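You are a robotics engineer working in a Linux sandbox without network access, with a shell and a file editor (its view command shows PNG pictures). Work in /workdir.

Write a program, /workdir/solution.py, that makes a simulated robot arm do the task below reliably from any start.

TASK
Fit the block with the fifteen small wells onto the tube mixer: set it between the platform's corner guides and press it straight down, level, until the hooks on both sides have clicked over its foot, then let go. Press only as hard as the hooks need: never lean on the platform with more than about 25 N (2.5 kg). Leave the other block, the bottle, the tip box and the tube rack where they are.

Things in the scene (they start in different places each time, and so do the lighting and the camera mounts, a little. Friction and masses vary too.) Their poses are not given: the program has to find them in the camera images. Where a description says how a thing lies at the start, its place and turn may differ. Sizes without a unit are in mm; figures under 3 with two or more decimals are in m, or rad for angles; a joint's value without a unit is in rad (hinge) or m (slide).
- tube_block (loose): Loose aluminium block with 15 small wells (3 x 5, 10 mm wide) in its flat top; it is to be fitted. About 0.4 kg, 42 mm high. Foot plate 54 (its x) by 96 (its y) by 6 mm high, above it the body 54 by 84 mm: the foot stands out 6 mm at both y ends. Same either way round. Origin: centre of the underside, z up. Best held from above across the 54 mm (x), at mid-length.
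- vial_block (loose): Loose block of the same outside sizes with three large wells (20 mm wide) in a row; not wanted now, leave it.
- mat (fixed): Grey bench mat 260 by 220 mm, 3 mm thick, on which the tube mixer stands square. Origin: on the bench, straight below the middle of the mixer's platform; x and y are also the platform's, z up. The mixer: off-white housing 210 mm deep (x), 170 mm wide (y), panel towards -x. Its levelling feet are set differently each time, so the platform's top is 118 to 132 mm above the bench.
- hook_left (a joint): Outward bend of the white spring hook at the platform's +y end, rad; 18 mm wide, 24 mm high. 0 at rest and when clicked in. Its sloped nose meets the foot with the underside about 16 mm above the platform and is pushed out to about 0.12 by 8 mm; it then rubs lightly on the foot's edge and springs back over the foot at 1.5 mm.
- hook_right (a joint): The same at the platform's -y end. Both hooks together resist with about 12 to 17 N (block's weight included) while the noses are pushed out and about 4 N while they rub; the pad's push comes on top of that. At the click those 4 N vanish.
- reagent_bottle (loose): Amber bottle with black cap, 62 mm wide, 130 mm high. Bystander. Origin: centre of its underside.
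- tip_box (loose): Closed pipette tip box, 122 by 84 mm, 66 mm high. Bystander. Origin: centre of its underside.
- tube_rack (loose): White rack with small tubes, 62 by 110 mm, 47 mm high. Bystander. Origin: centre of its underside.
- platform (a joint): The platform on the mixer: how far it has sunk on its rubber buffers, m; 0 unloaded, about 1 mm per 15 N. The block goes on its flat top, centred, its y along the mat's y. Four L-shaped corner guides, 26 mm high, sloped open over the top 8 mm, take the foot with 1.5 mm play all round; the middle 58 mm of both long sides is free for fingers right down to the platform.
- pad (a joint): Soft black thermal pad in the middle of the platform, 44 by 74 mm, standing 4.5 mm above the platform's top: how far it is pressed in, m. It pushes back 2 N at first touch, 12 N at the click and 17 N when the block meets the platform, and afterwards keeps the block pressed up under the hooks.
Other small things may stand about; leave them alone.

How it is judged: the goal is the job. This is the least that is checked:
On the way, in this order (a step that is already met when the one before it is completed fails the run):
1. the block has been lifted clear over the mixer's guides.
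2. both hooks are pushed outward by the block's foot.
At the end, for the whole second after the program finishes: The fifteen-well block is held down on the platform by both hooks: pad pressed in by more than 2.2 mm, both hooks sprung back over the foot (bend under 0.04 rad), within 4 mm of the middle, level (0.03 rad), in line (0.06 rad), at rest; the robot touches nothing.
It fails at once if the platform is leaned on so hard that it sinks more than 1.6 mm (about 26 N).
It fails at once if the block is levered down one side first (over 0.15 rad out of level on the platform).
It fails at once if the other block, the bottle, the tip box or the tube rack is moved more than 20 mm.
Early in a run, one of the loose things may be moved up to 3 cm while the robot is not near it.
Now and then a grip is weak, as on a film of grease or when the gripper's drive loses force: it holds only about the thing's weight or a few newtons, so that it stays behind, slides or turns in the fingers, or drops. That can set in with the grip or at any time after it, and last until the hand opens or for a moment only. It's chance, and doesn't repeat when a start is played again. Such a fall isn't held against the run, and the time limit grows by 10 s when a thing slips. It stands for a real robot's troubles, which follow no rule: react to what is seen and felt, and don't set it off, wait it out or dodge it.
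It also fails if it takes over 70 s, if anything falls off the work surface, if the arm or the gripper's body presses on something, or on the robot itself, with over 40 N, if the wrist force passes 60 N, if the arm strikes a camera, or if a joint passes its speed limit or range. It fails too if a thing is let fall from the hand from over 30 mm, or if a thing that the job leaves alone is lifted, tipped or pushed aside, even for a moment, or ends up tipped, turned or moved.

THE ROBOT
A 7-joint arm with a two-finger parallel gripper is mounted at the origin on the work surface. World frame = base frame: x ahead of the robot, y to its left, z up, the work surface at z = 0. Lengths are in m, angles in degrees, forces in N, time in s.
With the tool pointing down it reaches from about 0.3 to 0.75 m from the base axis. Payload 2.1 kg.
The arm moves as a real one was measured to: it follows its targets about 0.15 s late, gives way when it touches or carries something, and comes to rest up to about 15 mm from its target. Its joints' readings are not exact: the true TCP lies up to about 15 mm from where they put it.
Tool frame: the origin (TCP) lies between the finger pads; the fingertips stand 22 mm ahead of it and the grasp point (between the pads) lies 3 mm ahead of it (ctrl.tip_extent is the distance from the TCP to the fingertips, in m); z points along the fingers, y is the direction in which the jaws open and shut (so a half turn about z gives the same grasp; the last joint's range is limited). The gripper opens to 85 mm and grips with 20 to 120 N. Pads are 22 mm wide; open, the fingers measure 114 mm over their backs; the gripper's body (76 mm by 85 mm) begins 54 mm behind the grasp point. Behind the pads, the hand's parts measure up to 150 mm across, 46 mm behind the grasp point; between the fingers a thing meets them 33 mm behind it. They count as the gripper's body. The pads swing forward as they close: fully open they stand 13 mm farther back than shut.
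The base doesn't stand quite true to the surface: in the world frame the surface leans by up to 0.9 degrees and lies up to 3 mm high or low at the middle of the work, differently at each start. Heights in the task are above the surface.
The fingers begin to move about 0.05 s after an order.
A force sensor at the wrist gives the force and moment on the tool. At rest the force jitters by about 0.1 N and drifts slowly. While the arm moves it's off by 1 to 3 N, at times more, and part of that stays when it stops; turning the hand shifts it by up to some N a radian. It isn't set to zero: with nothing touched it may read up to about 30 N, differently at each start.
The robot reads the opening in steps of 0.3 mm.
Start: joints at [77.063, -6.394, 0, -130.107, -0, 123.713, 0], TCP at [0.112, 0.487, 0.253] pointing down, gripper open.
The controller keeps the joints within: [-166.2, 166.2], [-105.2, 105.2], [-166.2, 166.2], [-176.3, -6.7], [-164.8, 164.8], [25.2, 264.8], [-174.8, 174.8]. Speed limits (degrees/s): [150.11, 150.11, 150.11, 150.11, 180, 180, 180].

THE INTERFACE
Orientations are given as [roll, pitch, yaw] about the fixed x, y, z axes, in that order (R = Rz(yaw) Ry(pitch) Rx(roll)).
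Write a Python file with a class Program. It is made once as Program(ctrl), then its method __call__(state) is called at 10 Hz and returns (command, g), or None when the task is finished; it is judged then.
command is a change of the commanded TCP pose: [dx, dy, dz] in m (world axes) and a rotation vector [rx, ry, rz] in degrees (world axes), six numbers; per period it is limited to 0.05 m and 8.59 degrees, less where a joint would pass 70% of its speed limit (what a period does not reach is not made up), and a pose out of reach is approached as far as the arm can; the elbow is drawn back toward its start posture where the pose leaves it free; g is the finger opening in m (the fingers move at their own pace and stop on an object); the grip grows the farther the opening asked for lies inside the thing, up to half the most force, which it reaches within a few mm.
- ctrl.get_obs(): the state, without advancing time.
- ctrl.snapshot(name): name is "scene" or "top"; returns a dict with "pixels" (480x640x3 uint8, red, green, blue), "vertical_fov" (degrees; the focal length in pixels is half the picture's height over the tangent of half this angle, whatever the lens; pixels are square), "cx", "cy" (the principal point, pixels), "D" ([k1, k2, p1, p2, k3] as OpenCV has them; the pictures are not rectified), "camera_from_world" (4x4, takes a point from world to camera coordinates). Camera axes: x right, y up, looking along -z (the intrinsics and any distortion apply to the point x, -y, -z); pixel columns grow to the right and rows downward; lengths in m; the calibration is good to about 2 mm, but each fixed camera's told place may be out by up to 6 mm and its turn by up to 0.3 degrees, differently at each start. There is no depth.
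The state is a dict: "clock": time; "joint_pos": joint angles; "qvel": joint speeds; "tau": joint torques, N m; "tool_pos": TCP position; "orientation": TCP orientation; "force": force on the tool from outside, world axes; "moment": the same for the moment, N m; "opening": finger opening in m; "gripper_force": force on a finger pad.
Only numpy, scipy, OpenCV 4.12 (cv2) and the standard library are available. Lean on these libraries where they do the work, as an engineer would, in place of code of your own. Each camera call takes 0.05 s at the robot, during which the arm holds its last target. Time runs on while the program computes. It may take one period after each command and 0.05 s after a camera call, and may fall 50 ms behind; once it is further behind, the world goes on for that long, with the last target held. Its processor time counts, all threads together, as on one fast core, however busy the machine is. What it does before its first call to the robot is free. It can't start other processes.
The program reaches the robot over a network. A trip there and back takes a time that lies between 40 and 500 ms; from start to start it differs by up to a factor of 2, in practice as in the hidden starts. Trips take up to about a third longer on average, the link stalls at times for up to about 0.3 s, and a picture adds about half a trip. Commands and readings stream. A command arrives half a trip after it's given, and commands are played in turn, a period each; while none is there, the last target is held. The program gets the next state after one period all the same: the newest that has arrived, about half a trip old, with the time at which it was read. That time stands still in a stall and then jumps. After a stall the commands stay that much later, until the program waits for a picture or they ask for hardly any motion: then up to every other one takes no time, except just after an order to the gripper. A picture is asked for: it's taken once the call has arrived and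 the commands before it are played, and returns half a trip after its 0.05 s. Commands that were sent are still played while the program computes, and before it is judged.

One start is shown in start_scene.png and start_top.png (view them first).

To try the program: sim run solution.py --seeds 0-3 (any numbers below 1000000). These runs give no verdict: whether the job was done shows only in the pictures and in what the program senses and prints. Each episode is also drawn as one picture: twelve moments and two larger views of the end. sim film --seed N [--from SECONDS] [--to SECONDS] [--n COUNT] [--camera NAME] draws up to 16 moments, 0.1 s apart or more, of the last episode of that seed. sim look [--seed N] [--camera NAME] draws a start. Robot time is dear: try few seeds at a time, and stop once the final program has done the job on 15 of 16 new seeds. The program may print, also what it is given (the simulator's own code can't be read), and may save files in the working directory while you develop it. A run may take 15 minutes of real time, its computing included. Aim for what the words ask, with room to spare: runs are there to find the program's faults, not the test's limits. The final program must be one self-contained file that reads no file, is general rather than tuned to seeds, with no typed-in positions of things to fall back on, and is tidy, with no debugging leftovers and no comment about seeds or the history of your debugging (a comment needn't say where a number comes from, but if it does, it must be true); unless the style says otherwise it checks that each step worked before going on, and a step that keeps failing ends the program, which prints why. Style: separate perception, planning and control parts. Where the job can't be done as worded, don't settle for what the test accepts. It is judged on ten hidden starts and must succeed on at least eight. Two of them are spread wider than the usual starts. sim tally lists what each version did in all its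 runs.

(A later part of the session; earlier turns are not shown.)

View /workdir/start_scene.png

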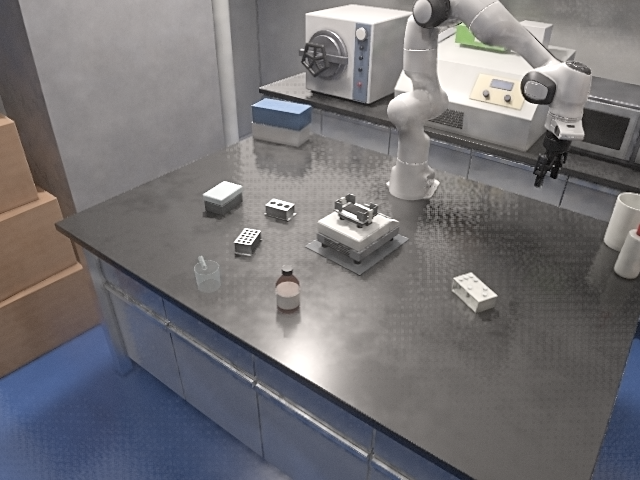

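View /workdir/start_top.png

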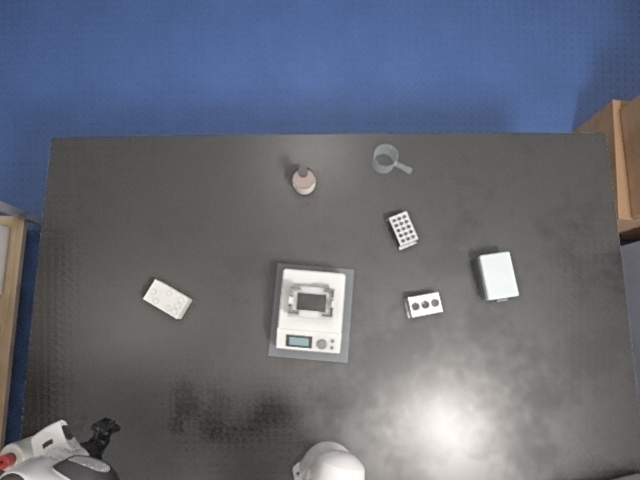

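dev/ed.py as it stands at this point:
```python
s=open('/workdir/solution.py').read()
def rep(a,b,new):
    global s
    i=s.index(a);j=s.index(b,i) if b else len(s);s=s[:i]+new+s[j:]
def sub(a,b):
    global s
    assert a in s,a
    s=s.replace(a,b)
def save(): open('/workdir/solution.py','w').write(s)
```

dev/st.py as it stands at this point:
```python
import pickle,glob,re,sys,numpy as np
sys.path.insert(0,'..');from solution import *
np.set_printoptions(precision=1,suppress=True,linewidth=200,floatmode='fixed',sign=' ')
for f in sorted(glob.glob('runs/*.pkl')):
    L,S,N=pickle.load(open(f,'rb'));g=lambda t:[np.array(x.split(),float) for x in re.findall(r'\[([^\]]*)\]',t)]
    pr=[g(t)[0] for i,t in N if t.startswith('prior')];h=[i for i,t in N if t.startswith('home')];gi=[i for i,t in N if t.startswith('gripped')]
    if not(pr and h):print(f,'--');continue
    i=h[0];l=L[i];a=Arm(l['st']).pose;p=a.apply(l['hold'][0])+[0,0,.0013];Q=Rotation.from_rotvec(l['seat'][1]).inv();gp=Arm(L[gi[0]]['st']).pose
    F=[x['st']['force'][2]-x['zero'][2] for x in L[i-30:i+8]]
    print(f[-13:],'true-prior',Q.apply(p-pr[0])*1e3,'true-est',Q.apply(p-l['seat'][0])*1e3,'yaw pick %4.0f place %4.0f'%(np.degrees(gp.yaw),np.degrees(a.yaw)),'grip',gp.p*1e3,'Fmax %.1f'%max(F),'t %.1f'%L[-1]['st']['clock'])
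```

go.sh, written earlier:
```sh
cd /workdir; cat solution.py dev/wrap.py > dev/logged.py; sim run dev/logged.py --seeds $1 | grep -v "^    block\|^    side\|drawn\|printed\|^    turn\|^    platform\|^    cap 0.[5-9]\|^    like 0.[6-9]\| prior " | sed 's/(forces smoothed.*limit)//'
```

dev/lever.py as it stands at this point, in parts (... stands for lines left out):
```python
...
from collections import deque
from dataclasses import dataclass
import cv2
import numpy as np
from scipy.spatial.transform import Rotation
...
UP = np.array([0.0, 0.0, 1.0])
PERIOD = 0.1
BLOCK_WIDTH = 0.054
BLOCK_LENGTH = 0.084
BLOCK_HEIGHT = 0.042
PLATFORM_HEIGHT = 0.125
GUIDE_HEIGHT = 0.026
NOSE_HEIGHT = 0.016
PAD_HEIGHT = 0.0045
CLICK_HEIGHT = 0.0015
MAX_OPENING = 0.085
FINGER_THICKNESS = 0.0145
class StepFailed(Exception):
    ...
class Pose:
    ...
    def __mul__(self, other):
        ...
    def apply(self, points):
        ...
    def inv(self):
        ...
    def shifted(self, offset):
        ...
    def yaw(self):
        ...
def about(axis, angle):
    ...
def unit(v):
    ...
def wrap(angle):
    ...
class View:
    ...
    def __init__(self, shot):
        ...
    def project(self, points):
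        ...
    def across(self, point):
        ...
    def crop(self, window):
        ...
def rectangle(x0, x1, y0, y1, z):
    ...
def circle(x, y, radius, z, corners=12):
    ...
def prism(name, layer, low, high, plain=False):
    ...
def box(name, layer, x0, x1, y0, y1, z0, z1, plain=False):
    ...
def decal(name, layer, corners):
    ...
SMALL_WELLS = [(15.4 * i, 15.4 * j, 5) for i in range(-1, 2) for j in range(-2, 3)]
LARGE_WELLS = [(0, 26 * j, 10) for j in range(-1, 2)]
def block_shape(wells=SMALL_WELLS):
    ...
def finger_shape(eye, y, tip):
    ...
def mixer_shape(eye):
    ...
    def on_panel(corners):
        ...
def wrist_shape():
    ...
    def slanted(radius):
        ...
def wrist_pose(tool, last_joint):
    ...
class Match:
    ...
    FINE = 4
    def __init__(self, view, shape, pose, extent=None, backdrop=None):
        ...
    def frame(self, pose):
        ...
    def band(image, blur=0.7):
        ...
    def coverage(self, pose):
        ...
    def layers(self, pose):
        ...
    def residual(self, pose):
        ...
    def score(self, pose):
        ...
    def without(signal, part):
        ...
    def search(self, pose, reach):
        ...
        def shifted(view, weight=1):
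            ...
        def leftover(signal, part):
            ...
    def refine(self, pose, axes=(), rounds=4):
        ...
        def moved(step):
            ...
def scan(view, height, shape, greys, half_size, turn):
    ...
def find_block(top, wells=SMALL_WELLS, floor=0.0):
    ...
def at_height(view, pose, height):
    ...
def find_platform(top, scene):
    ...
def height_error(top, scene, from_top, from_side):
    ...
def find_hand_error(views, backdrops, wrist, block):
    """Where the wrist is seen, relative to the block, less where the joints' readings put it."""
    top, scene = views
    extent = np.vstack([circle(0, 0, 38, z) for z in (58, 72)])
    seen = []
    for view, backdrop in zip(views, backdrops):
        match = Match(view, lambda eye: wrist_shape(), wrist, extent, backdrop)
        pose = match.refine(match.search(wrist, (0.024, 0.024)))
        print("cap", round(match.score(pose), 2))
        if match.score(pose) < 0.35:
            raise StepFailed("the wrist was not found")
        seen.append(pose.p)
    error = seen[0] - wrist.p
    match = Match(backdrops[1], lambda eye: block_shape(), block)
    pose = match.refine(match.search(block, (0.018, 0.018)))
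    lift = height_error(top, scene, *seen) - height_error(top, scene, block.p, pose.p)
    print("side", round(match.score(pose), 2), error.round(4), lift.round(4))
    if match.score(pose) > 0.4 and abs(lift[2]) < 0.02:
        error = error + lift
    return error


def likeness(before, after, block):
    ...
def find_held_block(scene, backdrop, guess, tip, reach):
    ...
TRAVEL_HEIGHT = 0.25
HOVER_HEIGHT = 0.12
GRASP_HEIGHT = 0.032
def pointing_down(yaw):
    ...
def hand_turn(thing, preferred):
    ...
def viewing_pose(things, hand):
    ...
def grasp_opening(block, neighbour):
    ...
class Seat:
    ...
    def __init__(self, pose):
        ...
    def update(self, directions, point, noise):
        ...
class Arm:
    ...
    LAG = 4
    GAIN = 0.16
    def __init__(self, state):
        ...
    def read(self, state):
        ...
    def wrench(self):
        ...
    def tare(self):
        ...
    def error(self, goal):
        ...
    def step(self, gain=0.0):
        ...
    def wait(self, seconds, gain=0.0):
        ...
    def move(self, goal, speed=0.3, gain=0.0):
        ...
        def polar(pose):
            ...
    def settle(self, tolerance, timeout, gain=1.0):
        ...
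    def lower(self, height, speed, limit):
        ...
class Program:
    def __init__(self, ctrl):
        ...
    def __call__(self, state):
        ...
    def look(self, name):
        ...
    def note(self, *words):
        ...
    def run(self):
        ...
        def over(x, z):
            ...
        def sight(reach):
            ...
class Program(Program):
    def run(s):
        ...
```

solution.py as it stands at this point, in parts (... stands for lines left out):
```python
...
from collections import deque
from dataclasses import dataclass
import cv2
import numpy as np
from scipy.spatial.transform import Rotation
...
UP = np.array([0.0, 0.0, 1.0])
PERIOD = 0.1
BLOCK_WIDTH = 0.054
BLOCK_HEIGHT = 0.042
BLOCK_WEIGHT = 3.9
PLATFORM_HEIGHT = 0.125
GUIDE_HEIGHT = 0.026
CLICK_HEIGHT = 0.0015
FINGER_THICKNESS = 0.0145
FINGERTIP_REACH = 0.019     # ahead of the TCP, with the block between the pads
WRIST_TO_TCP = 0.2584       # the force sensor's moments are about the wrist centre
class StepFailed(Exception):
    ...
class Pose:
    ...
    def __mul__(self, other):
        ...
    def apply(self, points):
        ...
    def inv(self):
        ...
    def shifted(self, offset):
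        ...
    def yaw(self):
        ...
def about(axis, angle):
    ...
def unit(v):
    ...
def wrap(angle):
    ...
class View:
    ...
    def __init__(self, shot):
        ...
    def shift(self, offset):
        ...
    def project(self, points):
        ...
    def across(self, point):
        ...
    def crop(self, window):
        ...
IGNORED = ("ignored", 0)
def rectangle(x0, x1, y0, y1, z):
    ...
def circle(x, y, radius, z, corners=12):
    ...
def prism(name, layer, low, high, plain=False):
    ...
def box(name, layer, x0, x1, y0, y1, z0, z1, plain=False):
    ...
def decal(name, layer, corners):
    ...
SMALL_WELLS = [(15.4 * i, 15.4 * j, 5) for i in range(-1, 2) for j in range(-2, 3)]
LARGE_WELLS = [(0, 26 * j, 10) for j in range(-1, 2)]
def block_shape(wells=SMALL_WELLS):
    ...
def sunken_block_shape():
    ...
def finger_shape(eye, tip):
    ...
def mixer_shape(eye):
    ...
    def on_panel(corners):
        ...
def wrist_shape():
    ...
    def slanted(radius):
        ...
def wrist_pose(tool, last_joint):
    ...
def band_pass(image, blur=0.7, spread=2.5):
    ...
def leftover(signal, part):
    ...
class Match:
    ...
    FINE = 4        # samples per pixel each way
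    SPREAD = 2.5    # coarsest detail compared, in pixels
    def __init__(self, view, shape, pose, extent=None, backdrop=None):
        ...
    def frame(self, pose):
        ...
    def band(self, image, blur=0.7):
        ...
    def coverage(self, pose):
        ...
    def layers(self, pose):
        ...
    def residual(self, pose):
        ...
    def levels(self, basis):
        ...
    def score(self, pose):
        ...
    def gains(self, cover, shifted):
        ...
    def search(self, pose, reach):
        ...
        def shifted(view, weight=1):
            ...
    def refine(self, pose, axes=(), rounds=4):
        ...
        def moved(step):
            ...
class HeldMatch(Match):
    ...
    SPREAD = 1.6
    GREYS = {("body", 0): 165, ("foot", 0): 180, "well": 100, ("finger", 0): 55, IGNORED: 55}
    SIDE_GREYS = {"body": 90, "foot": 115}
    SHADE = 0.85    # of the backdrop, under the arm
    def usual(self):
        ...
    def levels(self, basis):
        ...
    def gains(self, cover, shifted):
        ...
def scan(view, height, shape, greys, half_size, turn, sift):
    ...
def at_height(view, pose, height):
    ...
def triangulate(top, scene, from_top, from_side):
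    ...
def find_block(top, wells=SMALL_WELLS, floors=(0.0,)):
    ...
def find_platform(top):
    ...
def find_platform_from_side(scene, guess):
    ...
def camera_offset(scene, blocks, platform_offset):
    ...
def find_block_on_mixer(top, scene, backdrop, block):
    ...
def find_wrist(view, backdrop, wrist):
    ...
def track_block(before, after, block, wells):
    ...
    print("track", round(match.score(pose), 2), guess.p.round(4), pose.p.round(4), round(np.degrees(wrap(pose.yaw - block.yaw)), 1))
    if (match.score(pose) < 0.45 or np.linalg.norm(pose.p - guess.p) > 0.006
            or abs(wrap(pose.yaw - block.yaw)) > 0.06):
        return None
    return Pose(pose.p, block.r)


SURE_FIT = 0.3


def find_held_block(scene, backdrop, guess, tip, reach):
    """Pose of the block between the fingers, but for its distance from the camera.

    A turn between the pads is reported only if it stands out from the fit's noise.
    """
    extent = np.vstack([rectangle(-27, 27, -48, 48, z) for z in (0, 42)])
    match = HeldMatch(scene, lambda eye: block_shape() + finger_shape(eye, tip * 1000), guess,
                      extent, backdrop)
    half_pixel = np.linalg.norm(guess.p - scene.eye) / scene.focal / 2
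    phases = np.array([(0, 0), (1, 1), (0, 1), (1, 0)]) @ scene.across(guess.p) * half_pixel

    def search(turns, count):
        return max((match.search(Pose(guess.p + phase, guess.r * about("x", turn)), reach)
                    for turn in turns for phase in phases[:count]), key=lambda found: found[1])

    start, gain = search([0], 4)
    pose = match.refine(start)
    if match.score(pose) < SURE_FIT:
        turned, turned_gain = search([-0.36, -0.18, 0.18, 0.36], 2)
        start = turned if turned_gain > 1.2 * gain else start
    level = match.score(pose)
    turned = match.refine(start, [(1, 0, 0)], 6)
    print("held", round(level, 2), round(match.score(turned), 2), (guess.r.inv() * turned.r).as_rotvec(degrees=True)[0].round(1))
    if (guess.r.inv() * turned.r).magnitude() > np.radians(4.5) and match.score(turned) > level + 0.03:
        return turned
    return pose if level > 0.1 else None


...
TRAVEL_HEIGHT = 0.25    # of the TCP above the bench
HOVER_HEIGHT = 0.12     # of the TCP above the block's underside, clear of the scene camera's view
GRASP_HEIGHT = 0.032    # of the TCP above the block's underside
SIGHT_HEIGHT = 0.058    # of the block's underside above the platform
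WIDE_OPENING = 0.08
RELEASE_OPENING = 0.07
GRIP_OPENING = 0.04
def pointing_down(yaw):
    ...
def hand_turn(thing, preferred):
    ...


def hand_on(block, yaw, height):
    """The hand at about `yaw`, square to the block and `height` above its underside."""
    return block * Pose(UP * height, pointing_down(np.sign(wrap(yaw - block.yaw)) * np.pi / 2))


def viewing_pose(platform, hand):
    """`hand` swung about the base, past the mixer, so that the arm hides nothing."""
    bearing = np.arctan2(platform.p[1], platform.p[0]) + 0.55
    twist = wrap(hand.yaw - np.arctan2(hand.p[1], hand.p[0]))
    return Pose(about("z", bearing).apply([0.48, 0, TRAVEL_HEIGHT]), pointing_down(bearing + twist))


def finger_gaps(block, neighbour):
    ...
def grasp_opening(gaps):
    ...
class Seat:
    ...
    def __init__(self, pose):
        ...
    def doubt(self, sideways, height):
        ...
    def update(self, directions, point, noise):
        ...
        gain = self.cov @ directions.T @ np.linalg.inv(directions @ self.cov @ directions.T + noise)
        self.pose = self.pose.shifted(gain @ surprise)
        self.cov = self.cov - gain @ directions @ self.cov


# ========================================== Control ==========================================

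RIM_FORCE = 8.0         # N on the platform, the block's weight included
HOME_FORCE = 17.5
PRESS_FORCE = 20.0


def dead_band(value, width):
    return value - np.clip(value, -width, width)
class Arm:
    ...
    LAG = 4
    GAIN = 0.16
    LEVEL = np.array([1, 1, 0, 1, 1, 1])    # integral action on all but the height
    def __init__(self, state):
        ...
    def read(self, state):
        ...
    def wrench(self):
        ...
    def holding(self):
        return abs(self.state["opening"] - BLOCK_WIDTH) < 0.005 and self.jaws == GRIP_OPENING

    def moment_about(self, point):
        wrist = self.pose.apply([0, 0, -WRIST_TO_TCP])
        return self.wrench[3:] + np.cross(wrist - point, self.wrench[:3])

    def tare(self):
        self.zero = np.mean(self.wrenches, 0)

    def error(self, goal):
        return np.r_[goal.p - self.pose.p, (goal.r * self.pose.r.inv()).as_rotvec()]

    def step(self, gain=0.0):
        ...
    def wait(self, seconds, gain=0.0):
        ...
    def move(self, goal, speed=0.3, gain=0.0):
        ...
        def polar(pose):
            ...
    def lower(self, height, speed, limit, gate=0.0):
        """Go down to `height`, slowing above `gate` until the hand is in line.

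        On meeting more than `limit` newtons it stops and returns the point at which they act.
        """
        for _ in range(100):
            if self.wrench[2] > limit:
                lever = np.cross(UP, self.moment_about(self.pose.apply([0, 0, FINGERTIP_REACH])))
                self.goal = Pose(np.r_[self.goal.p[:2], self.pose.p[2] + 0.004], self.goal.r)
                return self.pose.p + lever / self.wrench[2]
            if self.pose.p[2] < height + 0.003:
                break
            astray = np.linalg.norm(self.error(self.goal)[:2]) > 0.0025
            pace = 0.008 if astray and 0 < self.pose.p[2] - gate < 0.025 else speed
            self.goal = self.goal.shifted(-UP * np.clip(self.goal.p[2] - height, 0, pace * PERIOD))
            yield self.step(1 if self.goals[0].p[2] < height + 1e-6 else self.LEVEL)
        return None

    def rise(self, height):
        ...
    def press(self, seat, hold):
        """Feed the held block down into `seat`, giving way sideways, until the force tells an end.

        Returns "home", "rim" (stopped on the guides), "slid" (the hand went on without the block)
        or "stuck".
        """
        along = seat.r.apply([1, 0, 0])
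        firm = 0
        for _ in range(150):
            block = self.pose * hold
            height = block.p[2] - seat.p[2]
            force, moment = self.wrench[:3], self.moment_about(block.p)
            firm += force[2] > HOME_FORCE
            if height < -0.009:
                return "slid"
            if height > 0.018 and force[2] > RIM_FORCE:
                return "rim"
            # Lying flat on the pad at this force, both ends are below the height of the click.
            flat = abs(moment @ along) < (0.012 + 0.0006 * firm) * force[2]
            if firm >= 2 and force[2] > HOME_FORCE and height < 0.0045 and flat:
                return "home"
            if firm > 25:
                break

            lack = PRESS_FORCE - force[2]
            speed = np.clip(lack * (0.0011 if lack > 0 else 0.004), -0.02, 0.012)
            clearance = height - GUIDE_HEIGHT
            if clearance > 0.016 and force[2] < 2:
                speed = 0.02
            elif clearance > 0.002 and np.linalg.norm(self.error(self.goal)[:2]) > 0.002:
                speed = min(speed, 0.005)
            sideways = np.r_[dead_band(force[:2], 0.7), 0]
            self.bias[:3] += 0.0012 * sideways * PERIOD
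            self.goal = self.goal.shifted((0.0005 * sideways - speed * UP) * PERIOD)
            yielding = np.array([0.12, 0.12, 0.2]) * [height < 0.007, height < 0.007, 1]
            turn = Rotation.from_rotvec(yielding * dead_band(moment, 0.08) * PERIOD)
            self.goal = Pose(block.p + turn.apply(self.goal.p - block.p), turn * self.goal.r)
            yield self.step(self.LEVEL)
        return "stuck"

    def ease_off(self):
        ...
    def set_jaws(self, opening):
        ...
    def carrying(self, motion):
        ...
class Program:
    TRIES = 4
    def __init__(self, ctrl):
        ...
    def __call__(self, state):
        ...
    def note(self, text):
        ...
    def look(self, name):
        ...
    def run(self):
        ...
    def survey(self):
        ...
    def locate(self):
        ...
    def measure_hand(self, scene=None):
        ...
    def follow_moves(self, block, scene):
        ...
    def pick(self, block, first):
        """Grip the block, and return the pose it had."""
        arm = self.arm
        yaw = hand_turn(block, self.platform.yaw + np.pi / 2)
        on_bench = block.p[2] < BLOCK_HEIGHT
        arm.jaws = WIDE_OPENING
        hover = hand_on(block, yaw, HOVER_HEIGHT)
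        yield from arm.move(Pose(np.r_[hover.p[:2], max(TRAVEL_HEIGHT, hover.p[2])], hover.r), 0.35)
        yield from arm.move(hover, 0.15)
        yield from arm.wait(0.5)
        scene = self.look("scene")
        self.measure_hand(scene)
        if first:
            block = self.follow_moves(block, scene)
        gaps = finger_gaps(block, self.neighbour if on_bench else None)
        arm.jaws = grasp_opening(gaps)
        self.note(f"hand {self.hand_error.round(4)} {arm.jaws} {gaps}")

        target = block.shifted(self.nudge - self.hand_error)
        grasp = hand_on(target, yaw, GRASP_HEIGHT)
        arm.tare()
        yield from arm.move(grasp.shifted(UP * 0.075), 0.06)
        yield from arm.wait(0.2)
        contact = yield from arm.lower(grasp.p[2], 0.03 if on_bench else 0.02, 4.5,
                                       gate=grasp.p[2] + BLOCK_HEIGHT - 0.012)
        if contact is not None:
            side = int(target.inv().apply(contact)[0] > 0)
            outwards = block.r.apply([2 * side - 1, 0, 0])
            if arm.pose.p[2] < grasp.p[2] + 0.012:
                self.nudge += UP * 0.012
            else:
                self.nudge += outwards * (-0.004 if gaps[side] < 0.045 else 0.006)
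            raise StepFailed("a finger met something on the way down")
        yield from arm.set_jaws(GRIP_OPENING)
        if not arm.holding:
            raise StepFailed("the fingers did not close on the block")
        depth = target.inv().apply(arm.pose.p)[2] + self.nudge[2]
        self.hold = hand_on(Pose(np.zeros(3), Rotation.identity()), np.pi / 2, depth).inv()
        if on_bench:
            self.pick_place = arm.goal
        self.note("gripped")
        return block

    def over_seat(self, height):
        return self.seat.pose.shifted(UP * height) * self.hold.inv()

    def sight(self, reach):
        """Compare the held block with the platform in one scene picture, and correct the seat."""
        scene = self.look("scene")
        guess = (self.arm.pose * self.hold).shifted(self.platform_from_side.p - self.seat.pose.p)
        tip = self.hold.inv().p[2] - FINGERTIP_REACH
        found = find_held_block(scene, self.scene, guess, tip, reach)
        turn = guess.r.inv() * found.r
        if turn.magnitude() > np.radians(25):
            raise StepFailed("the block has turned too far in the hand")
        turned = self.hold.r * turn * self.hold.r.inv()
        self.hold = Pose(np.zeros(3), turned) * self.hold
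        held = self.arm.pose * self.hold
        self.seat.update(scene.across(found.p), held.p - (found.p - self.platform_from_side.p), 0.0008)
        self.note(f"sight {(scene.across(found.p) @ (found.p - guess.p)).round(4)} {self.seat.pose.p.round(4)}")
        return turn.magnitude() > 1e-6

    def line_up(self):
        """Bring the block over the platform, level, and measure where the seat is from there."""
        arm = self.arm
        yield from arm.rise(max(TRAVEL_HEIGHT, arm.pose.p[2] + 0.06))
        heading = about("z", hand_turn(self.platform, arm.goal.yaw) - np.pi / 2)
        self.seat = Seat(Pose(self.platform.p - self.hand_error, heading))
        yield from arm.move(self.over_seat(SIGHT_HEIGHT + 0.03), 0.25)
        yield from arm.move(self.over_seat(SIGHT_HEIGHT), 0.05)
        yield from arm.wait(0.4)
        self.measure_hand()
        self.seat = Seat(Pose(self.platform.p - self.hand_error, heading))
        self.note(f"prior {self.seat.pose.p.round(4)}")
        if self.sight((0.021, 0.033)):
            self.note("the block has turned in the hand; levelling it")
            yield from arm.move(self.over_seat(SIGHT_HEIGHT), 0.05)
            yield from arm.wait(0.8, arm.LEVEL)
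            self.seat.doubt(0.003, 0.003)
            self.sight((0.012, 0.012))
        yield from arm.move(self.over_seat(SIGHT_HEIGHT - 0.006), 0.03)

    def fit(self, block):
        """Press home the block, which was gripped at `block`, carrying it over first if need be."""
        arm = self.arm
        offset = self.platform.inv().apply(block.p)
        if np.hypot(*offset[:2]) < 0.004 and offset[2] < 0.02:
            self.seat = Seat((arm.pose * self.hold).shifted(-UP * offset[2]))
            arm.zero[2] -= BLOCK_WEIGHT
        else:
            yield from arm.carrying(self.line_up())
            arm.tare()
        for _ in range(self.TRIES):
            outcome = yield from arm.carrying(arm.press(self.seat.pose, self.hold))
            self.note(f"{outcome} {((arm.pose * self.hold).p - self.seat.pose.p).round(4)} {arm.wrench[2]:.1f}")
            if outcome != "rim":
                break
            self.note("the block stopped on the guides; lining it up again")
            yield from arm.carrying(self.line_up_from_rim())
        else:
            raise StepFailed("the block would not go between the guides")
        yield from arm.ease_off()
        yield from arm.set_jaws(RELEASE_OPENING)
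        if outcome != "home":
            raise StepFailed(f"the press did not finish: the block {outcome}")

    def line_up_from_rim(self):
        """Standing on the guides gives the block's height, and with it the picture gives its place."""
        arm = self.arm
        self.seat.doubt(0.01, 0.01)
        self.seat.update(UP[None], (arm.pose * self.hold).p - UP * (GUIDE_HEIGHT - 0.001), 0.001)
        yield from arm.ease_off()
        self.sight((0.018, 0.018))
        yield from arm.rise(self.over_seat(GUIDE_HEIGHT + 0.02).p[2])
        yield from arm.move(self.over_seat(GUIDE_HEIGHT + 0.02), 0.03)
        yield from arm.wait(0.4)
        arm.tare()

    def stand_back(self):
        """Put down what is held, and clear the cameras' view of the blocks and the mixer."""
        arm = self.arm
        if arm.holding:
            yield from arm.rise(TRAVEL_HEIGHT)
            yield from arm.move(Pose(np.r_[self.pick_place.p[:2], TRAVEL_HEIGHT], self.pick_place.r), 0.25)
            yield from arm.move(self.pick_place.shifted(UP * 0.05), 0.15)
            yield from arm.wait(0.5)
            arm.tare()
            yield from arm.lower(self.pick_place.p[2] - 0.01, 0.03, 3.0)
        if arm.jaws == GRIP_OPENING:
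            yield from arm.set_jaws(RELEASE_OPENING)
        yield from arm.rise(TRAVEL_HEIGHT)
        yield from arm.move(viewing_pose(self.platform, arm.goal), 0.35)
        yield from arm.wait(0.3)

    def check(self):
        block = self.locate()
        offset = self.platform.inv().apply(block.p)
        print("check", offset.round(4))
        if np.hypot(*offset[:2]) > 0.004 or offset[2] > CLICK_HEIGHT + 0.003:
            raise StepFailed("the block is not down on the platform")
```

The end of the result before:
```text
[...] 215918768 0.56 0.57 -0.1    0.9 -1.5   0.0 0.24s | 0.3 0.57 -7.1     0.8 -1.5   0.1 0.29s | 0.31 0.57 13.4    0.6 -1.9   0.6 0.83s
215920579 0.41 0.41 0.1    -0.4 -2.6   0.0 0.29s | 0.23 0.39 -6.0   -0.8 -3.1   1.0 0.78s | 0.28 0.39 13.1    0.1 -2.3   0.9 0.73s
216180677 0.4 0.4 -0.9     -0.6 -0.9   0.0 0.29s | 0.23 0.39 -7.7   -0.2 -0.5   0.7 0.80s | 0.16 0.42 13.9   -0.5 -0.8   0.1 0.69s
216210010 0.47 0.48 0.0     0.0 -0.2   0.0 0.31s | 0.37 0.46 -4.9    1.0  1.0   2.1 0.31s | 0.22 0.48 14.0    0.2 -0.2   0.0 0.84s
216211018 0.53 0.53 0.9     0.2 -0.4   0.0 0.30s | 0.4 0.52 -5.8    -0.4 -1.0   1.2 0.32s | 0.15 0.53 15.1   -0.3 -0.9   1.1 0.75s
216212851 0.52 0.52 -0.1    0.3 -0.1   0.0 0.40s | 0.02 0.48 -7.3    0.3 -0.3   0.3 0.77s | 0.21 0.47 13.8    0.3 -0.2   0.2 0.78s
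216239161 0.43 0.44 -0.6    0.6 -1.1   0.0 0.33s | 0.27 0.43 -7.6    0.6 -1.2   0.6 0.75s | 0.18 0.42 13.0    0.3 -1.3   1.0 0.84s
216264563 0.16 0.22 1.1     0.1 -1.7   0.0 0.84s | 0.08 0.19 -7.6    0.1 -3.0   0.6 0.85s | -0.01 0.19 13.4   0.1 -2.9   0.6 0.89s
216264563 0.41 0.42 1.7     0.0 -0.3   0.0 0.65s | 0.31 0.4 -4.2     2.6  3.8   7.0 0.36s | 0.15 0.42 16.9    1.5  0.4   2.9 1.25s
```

```bash
cd /workdir/dev; python3 - <<'E'
from ed import *
sub("SURE_FIT = 0.3\n\n\n","")
sub("match.score(pose) < SURE_FIT","match.score(pose) < 0.35")
sub("[(1, 0, 0)], 6)","[(1, 0, 0)], 9)")
sub("np.radians(4.5) and","np.radians(3.5) and")
sub("RIM_FORCE = 8.0 ","RIM_FORCE = 5.0 ")
sub("height > 0.018 and force[2] > RIM_FORCE","height > 0.019 and force[2] > RIM_FORCE")
sub('''                speed = min(speed, 0.005)
''','''                speed = min(speed, 0.005)
            elif -0.007 < clearance < 0.005:
                speed = min(speed, 0.008)
''')
sub('''                lever = np.cross(UP, self.moment_about(self.pose.apply([0, 0, FINGERTIP_REACH])))
                self.goal = Pose(np.r_[self.goal.p[:2], self.pose.p[2] + 0.004], self.goal.r)
                return self.pose.p + lever / self.wrench[2]
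''','''                self.halt()
                return self.contact_near(self.pose.apply([0, 0, FINGERTIP_REACH]))
''')
sub('''    def tare(self):''','''    def contact_near(self, point):
        """Where, at the height of `point`, the upward force acts."""
        return point + np.cross(UP, self.moment_about(point)) / self.wrench[2]

    def halt(self):
        """Take the push off a hand that has met something on the way down."""
        self.goal = Pose(np.r_[self.goal.p[:2], self.pose.p[2] + 0.005], self.goal.r)

    def tare(self):''')
rep("    def sight(","    def stand_back",'''    def sight(self, reach):
        """Correct the seat from a picture of the held block; returns whether the block was seen."""
        scene = self.look("scene")
        guess = (self.arm.pose * self.hold).shifted(self.platform_from_side.p - self.seat.pose.p)
        tip = self.hold.inv().p[2] - FINGERTIP_REACH
        found = find_held_block(scene, self.scene, guess, tip, reach)
        if found is None:
            self.note("the block is not to be made out in the hand")
            return False
        turn = self.hold.r * guess.r.inv() * found.r * self.hold.r.inv()
        self.hold = Pose(np.zeros(3), turn) * self.hold
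        if (self.hold.r * square_hold(0).r.inv()).magnitude() > np.radians(25):
            raise StepFailed("the block has turned too far in the hand")
        held = self.arm.pose * self.hold
        self.seat.update(scene.across(found.p), held.p - (found.p - self.platform_from_side.p), 0.0009)
        self.note(f"sight {(scene.across(found.p) @ (found.p - guess.p)).round(4)} {self.seat.pose.p.round(4)}")
        return True

    def aim(self):
        """Sight the block over the platform, and again after levelling it if it has turned."""
        before = self.hold
        seen = self.sight((0.018, 0.03))
        if (before.r.inv() * self.hold.r).magnitude() > 0.01:
            self.note("the block has turned in the hand; levelling it")
            yield from self.arm.move(self.over_seat(SIGHT_HEIGHT), 0.05)
            yield from self.arm.wait(0.8, Arm.LEVEL)
            self.seat.doubt(0.003, 0.003)
            seen = self.sight((0.012, 0.012))
        return seen

    def line_up(self):
        """Bring the block over the platform and measure from there where the seat is."""
        arm = self.arm
        yield from arm.rise(max(TRAVEL_HEIGHT, arm.pose.p[2] + 0.06))
        heading = about("z", hand_turn(self.platform, arm.goal.yaw) - np.pi / 2)
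        self.seat = Seat(Pose(self.platform.p - self.hand_error, heading))
        yield from arm.move(self.over_seat(SIGHT_HEIGHT + 0.03), 0.25)
        yield from arm.move(self.over_seat(SIGHT_HEIGHT), 0.05)
        yield from arm.wait(0.4)
        self.measure_hand()
        self.seat = Seat(Pose(self.platform.p - self.hand_error, heading))
        self.note(f"prior {self.seat.pose.p.round(4)}")
        yield from self.aim()
        yield from arm.move(self.over_seat(SIGHT_HEIGHT - 0.006), 0.03)
        arm.tare()

    def line_up_from_rim(self, by_feel):
        """Lift the block off the guides and aim anew; the touch has given their height.

        With `by_feel` it also makes sure of a step away from the guide that was met.
        """
        arm = self.arm
        held = arm.pose * self.hold
        contact = held.inv().apply(arm.contact_near(held.p))
        away = held.r.apply(-np.sign(dead_band(contact, np.array([0.012, 0.024, 1]))))
        self.seat.doubt(0.005, 0.003)
        self.seat.update(UP[None], held.p - UP * (GUIDE_HEIGHT - 0.002), 0.002)
        arm.halt()
        yield from arm.rise(self.over_seat(SIGHT_HEIGHT).p[2])
        yield from arm.wait(0.4)
        seen = yield from self.aim()
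        if by_feel and not seen:
            raise StepFailed("the block can be neither seen nor felt into the guides")
        if (by_feel or not seen) and away.any():
            away = unit(away)
            self.seat.pose = self.seat.pose.shifted(
                away * max(0.005 - away @ (self.seat.pose.p - held.p), 0))
        yield from arm.move(self.over_seat(SIGHT_HEIGHT - 0.006), 0.03)
        arm.tare()

    def fit(self, block):
        """Press home the block, which was gripped at `block`, carrying it over first if need be."""
        arm = self.arm
        offset = self.platform.inv().apply(block.p)
        if np.hypot(*offset[:2]) < 0.004 and offset[2] < 0.02:
            self.seat = Seat((arm.pose * self.hold).shifted(-UP * offset[2]))
            arm.zero[2] -= BLOCK_WEIGHT
        else:
            yield from arm.carrying(self.line_up())
        for attempt in range(self.TRIES + 1):
            outcome = yield from arm.carrying(arm.press(self.seat.pose, self.hold))
            self.note(f"{outcome} {((arm.pose * self.hold).p - self.seat.pose.p).round(4)} {arm.wrench[2]:.1f}")
            if outcome != "rim":
                break
            self.note("the block stopped on the guides")
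            yield from arm.carrying(self.line_up_from_rim(by_feel=attempt > 0))
        else:
            raise StepFailed("the block would not go between the guides")
        yield from arm.ease_off()
        yield from arm.set_jaws(RELEASE_OPENING)
        if outcome != "home":
            raise StepFailed(f"the press did not finish: the block {outcome}")

''')
sub("self.hold = hand_on(Pose(np.zeros(3), Rotation.identity()), np.pi / 2, depth).inv()","self.hold = square_hold(depth)")
sub("def viewing_pose",'''def square_hold(depth):
    """The block in the tool's frame, gripped square with its underside `depth` ahead of the TCP."""
    return Pose(UP * depth, pointing_down(np.pi / 2).inv())


def viewing_pose''')
save()
E
mv runs/* old/; sed -i 's/\\| prior "/\\| prior \\|track 0.[6-9]\\|like .* 0.[7-9]\\|\\|XX"/; s/\\|\\|XX//' go.sh; bash go.sh 9;bash go.sh 13-19; python3 st.py
```

```text
seed 9: ran (28.92 s, 1.48 s of it while the program computed)
  peaks : {'wrist_N': 15.49, 'joint_speed': 0.27}
      6.4 s: hand [ 0.0017  0.0048 -0.0024] 0.08 [0.22152112 0.973     ]
     10.6 s: gripped
    held 0.13 0.18 0.3
     16.2 s: sight [-0.003 -0.004] [0.5038 0.2221 0.1318]
     23.0 s: home [-0.0004  0.0004 -0.0026] 17.9
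    on mixer [0.26 0.73] [ 0.2  2.1 -0. ]
    check [0.0003 0.0008 0.0011]
     27.5 s: the block is fitted
    /workdir/dev/runs/216761084.pkl
1 run
seed 13: ran (29.67 s, 1.25 s of it while the program computed)
  peaks : {'wrist_N': 17.24, 'joint_speed': 0.23}
      6.2 s: hand [-0.0008  0.0057 -0.001 ] 0.08 [0.973 0.973]
     10.7 s: gripped
    held 0.5 0.51 -0.4
     16.0 s: sight [0.0011 0.0003] [0.5501 0.0763 0.1291]
     22.9 s: home [-0.0003 -0.0001 -0.0019] 18.9
    on mixer [0.43 0.68] [0.4 0.5 0. ]
    check [0.0012 0.0003 0.0015]
     28.2 s: the block is fitted
    /workdir/dev/runs/216813407.pkl
seed 14: ran (28.35 s, 1.04 s of it while the program computed)
  peaks : {'wrist_N': 19.18, 'joint_speed': 0.41}
    track 0.51 [ 0.5777 -0.2363  0.    ] [ 0.578  -0.2345  0.    ] 0.3
      5.8 s: hand [-0.0055  0.0082 -0.0019] 0.08 [0.973      0.09400988]
     10.2 s: gripped
    held 0.43 0.45 -0.6
     15.5 s: sight [ 0.0072 -0.0015] [0.5102 0.1883 0.1287]
     22.3 s: home [-0.0011 -0.0014 -0.0028] 19.7
    on mixer [0.39 0.78] [-0.1  1.5 -0. ]
    check [0.001  0.0013 0.0017]
     26.9 s: the block is fitted
    /workdir/dev/runs/216812087.pkl
seed 15: ran (42.63 s, 1.62 s of it while the program computed)
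  peaks : {'wrist_N': 13.96, 'joint_speed': 0.3}
      5.6 s: hand [-0.0041  0.0052  0.0046] 0.08 [0.973 0.973]
     10.2 s: gripped
     11.4 s: the block has slipped out of the hand
     19.8 s: hand [-0.0038  0.0052  0.0049] 0.08 [0.973 0.973]
     23.9 s: gripped
    cap 0.46 [0.0035 0.0011]
    held 0.39 0.4 0.8
     28.8 s: sight [0.0054 0.0014] [0.5157 0.0982 0.1283]
     36.1 s: home [ 0.0004 -0.0004 -0.002 ] 18.1
    on mixer [0.27 0.67] [1.4 2.2 0. ]
    check [ 0.0008 -0.0005  0.0005]
     41.1 s: the block is fitted
    /workdir/dev/runs/216848236.pkl
seed 16: ran (27.71 s, 1.12 s of it while the program computed)
  peaks : {'wrist_N': 15.57, 'joint_speed': 0.51}
    like 1.0 1.0
      5.1 s: hand [-0.0089 -0.0024 -0.0014] 0.08 [0.973 0.973]
      9.2 s: gripped
    held 0.54 0.54 0.4
     14.2 s: sight [0.0066 0.0018] [0.5949 0.1539 0.1311]
     21.2 s: home [-0.0003 -0.0018 -0.0012] 18.5
    on mixer [0.21 0.82] [-0.2  0.6 -0. ]
    check [0.0007 0.0014 0.002 ]
     26.3 s: the block is fitted
    /workdir/dev/runs/216810879.pkl
seed 17: ran (27.77 s, 1.23 s of it while the program computed)
  peaks : {'wrist_N': 13.77, 'joint_speed': 0.5}
    track 0.48 [ 0.4012 -0.228   0.    ] [ 0.4015 -0.227   0.    ] 0.6
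      5.5 s: hand [-0.0098  0.0097  0.0036] 0.08 [0.973 0.973]
     10.0 s: gripped
    held 0.57 0.58 -1.3
     15.1 s: sight [0.0096 0.0055] [0.5926 0.0267 0.1253]
     21.7 s: home [-0.0014 -0.0015 -0.0014] 18.3
    on mixer [0.29 0.69] [0.1 0.  0. ]
    check [ 0.0001 -0.0003  0.0017]
     26.4 s: the block is fitted
    /workdir/dev/runs/216855348.pkl
seed 18: ran (28.23 s, 1.11 s of it while the program computed)
  peaks : {'wrist_N': 14.47, 'joint_speed': 0.51}
    track 0.55 [ 0.548  -0.2537  0.    ] [ 0.5503 -0.2523 -0.    ] -0.3
      6.4 s: hand [-0.0037  0.0064 -0.0037] 0.08 [0.973 0.973]
     10.5 s: gripped
    held 0.42 0.43 0.4
     15.6 s: sight [0.0078 0.0038] [0.6273 0.0633 0.1326]
     22.2 s: home [-0.0007 -0.001  -0.0009] 18.0
    on mixer [0.27 0.68] [ 0.4 -1.   0. ]
    check [-0.0005  0.      0.0019]
     26.8 s: the block is fitted
    /workdir/dev/runs/216859564.pkl
seed 19: ran (27.97 s, 1.28 s of it while the program computed)
  peaks : {'wrist_N': 13.85, 'joint_speed': 0.51}
      5.7 s: hand [-0.0013  0.0086 -0.0008] 0.08 [0.973 0.973]
      9.8 s: gripped
    held 0.49 0.5 0.7
     15.3 s: sight [0.0083 0.0024] [0.5355 0.2654 0.1339]
     21.9 s: home [ 0.0002 -0.0005 -0.0019] 18.1
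    on mixer [0.25 0.82] [0.8 0.7 0. ]
    check [-0.0006  0.0004  0.0012]
     26.5 s: the block is fitted
    /workdir/dev/runs/216861148.pkl
7 run
216761084.pkl true-prior [ 1.1  4.3 -3.8] true-est [-0.4  0.4 -1.3] yaw pick   83 place   99 grip [ 700.2 -235.8   35.0] Fmax 18.8 t 26.8
216810879.pkl true-prior [-1.9  8.1  0.5] true-est [ 0.2  1.8  0.1] yaw pick  -20 place  -95 grip [534.5 -81.9  35.2] Fmax 19.6 t 25.5
216812087.pkl true-prior [-1.1  7.2 -3.2] true-est [ 1.4  1.1 -1.5] yaw pick  -23 place  -77 grip [ 585.3 -243.8   35.2] Fmax 21.7 t 26.2
216813407.pkl true-prior [ 0.0 -1.1 -0.6] true-est [-0.3 -0.1 -0.6] yaw pick    5 place   82 grip [ 487.4 -290.8   34.3] Fmax 19.8 t 27.2
216848236.pkl true-prior [ 3.0 -5.0 -0.6] true-est [ 0.5 -0.3 -0.7] yaw pick  -15 place   75 grip [ 400.4 -189.0   26.0] Fmax 18.7 t 40.3
216855348.pkl true-prior [-0.6 12.1  2.5] true-est [ 1.3  1.7 -0.1] yaw pick  -26 place  -94 grip [ 413.5 -237.9   30.0] Fmax 18.4 t 25.7
216859564.pkl true-prior [-2.6  9.0  2.0] true-est [ 0.4  1.1  0.4] yaw pick  -31 place -105 grip [ 554.8 -259.8   37.6] Fmax 18.2 t 26.2
216861148.pkl true-prior [-3.6  8.0 -0.5] true-est [-0.3  0.4 -0.6] yaw pick  -26 place -105 grip [ 551.2 -145.0   34.3] Fmax 18.2 t 25.8
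```

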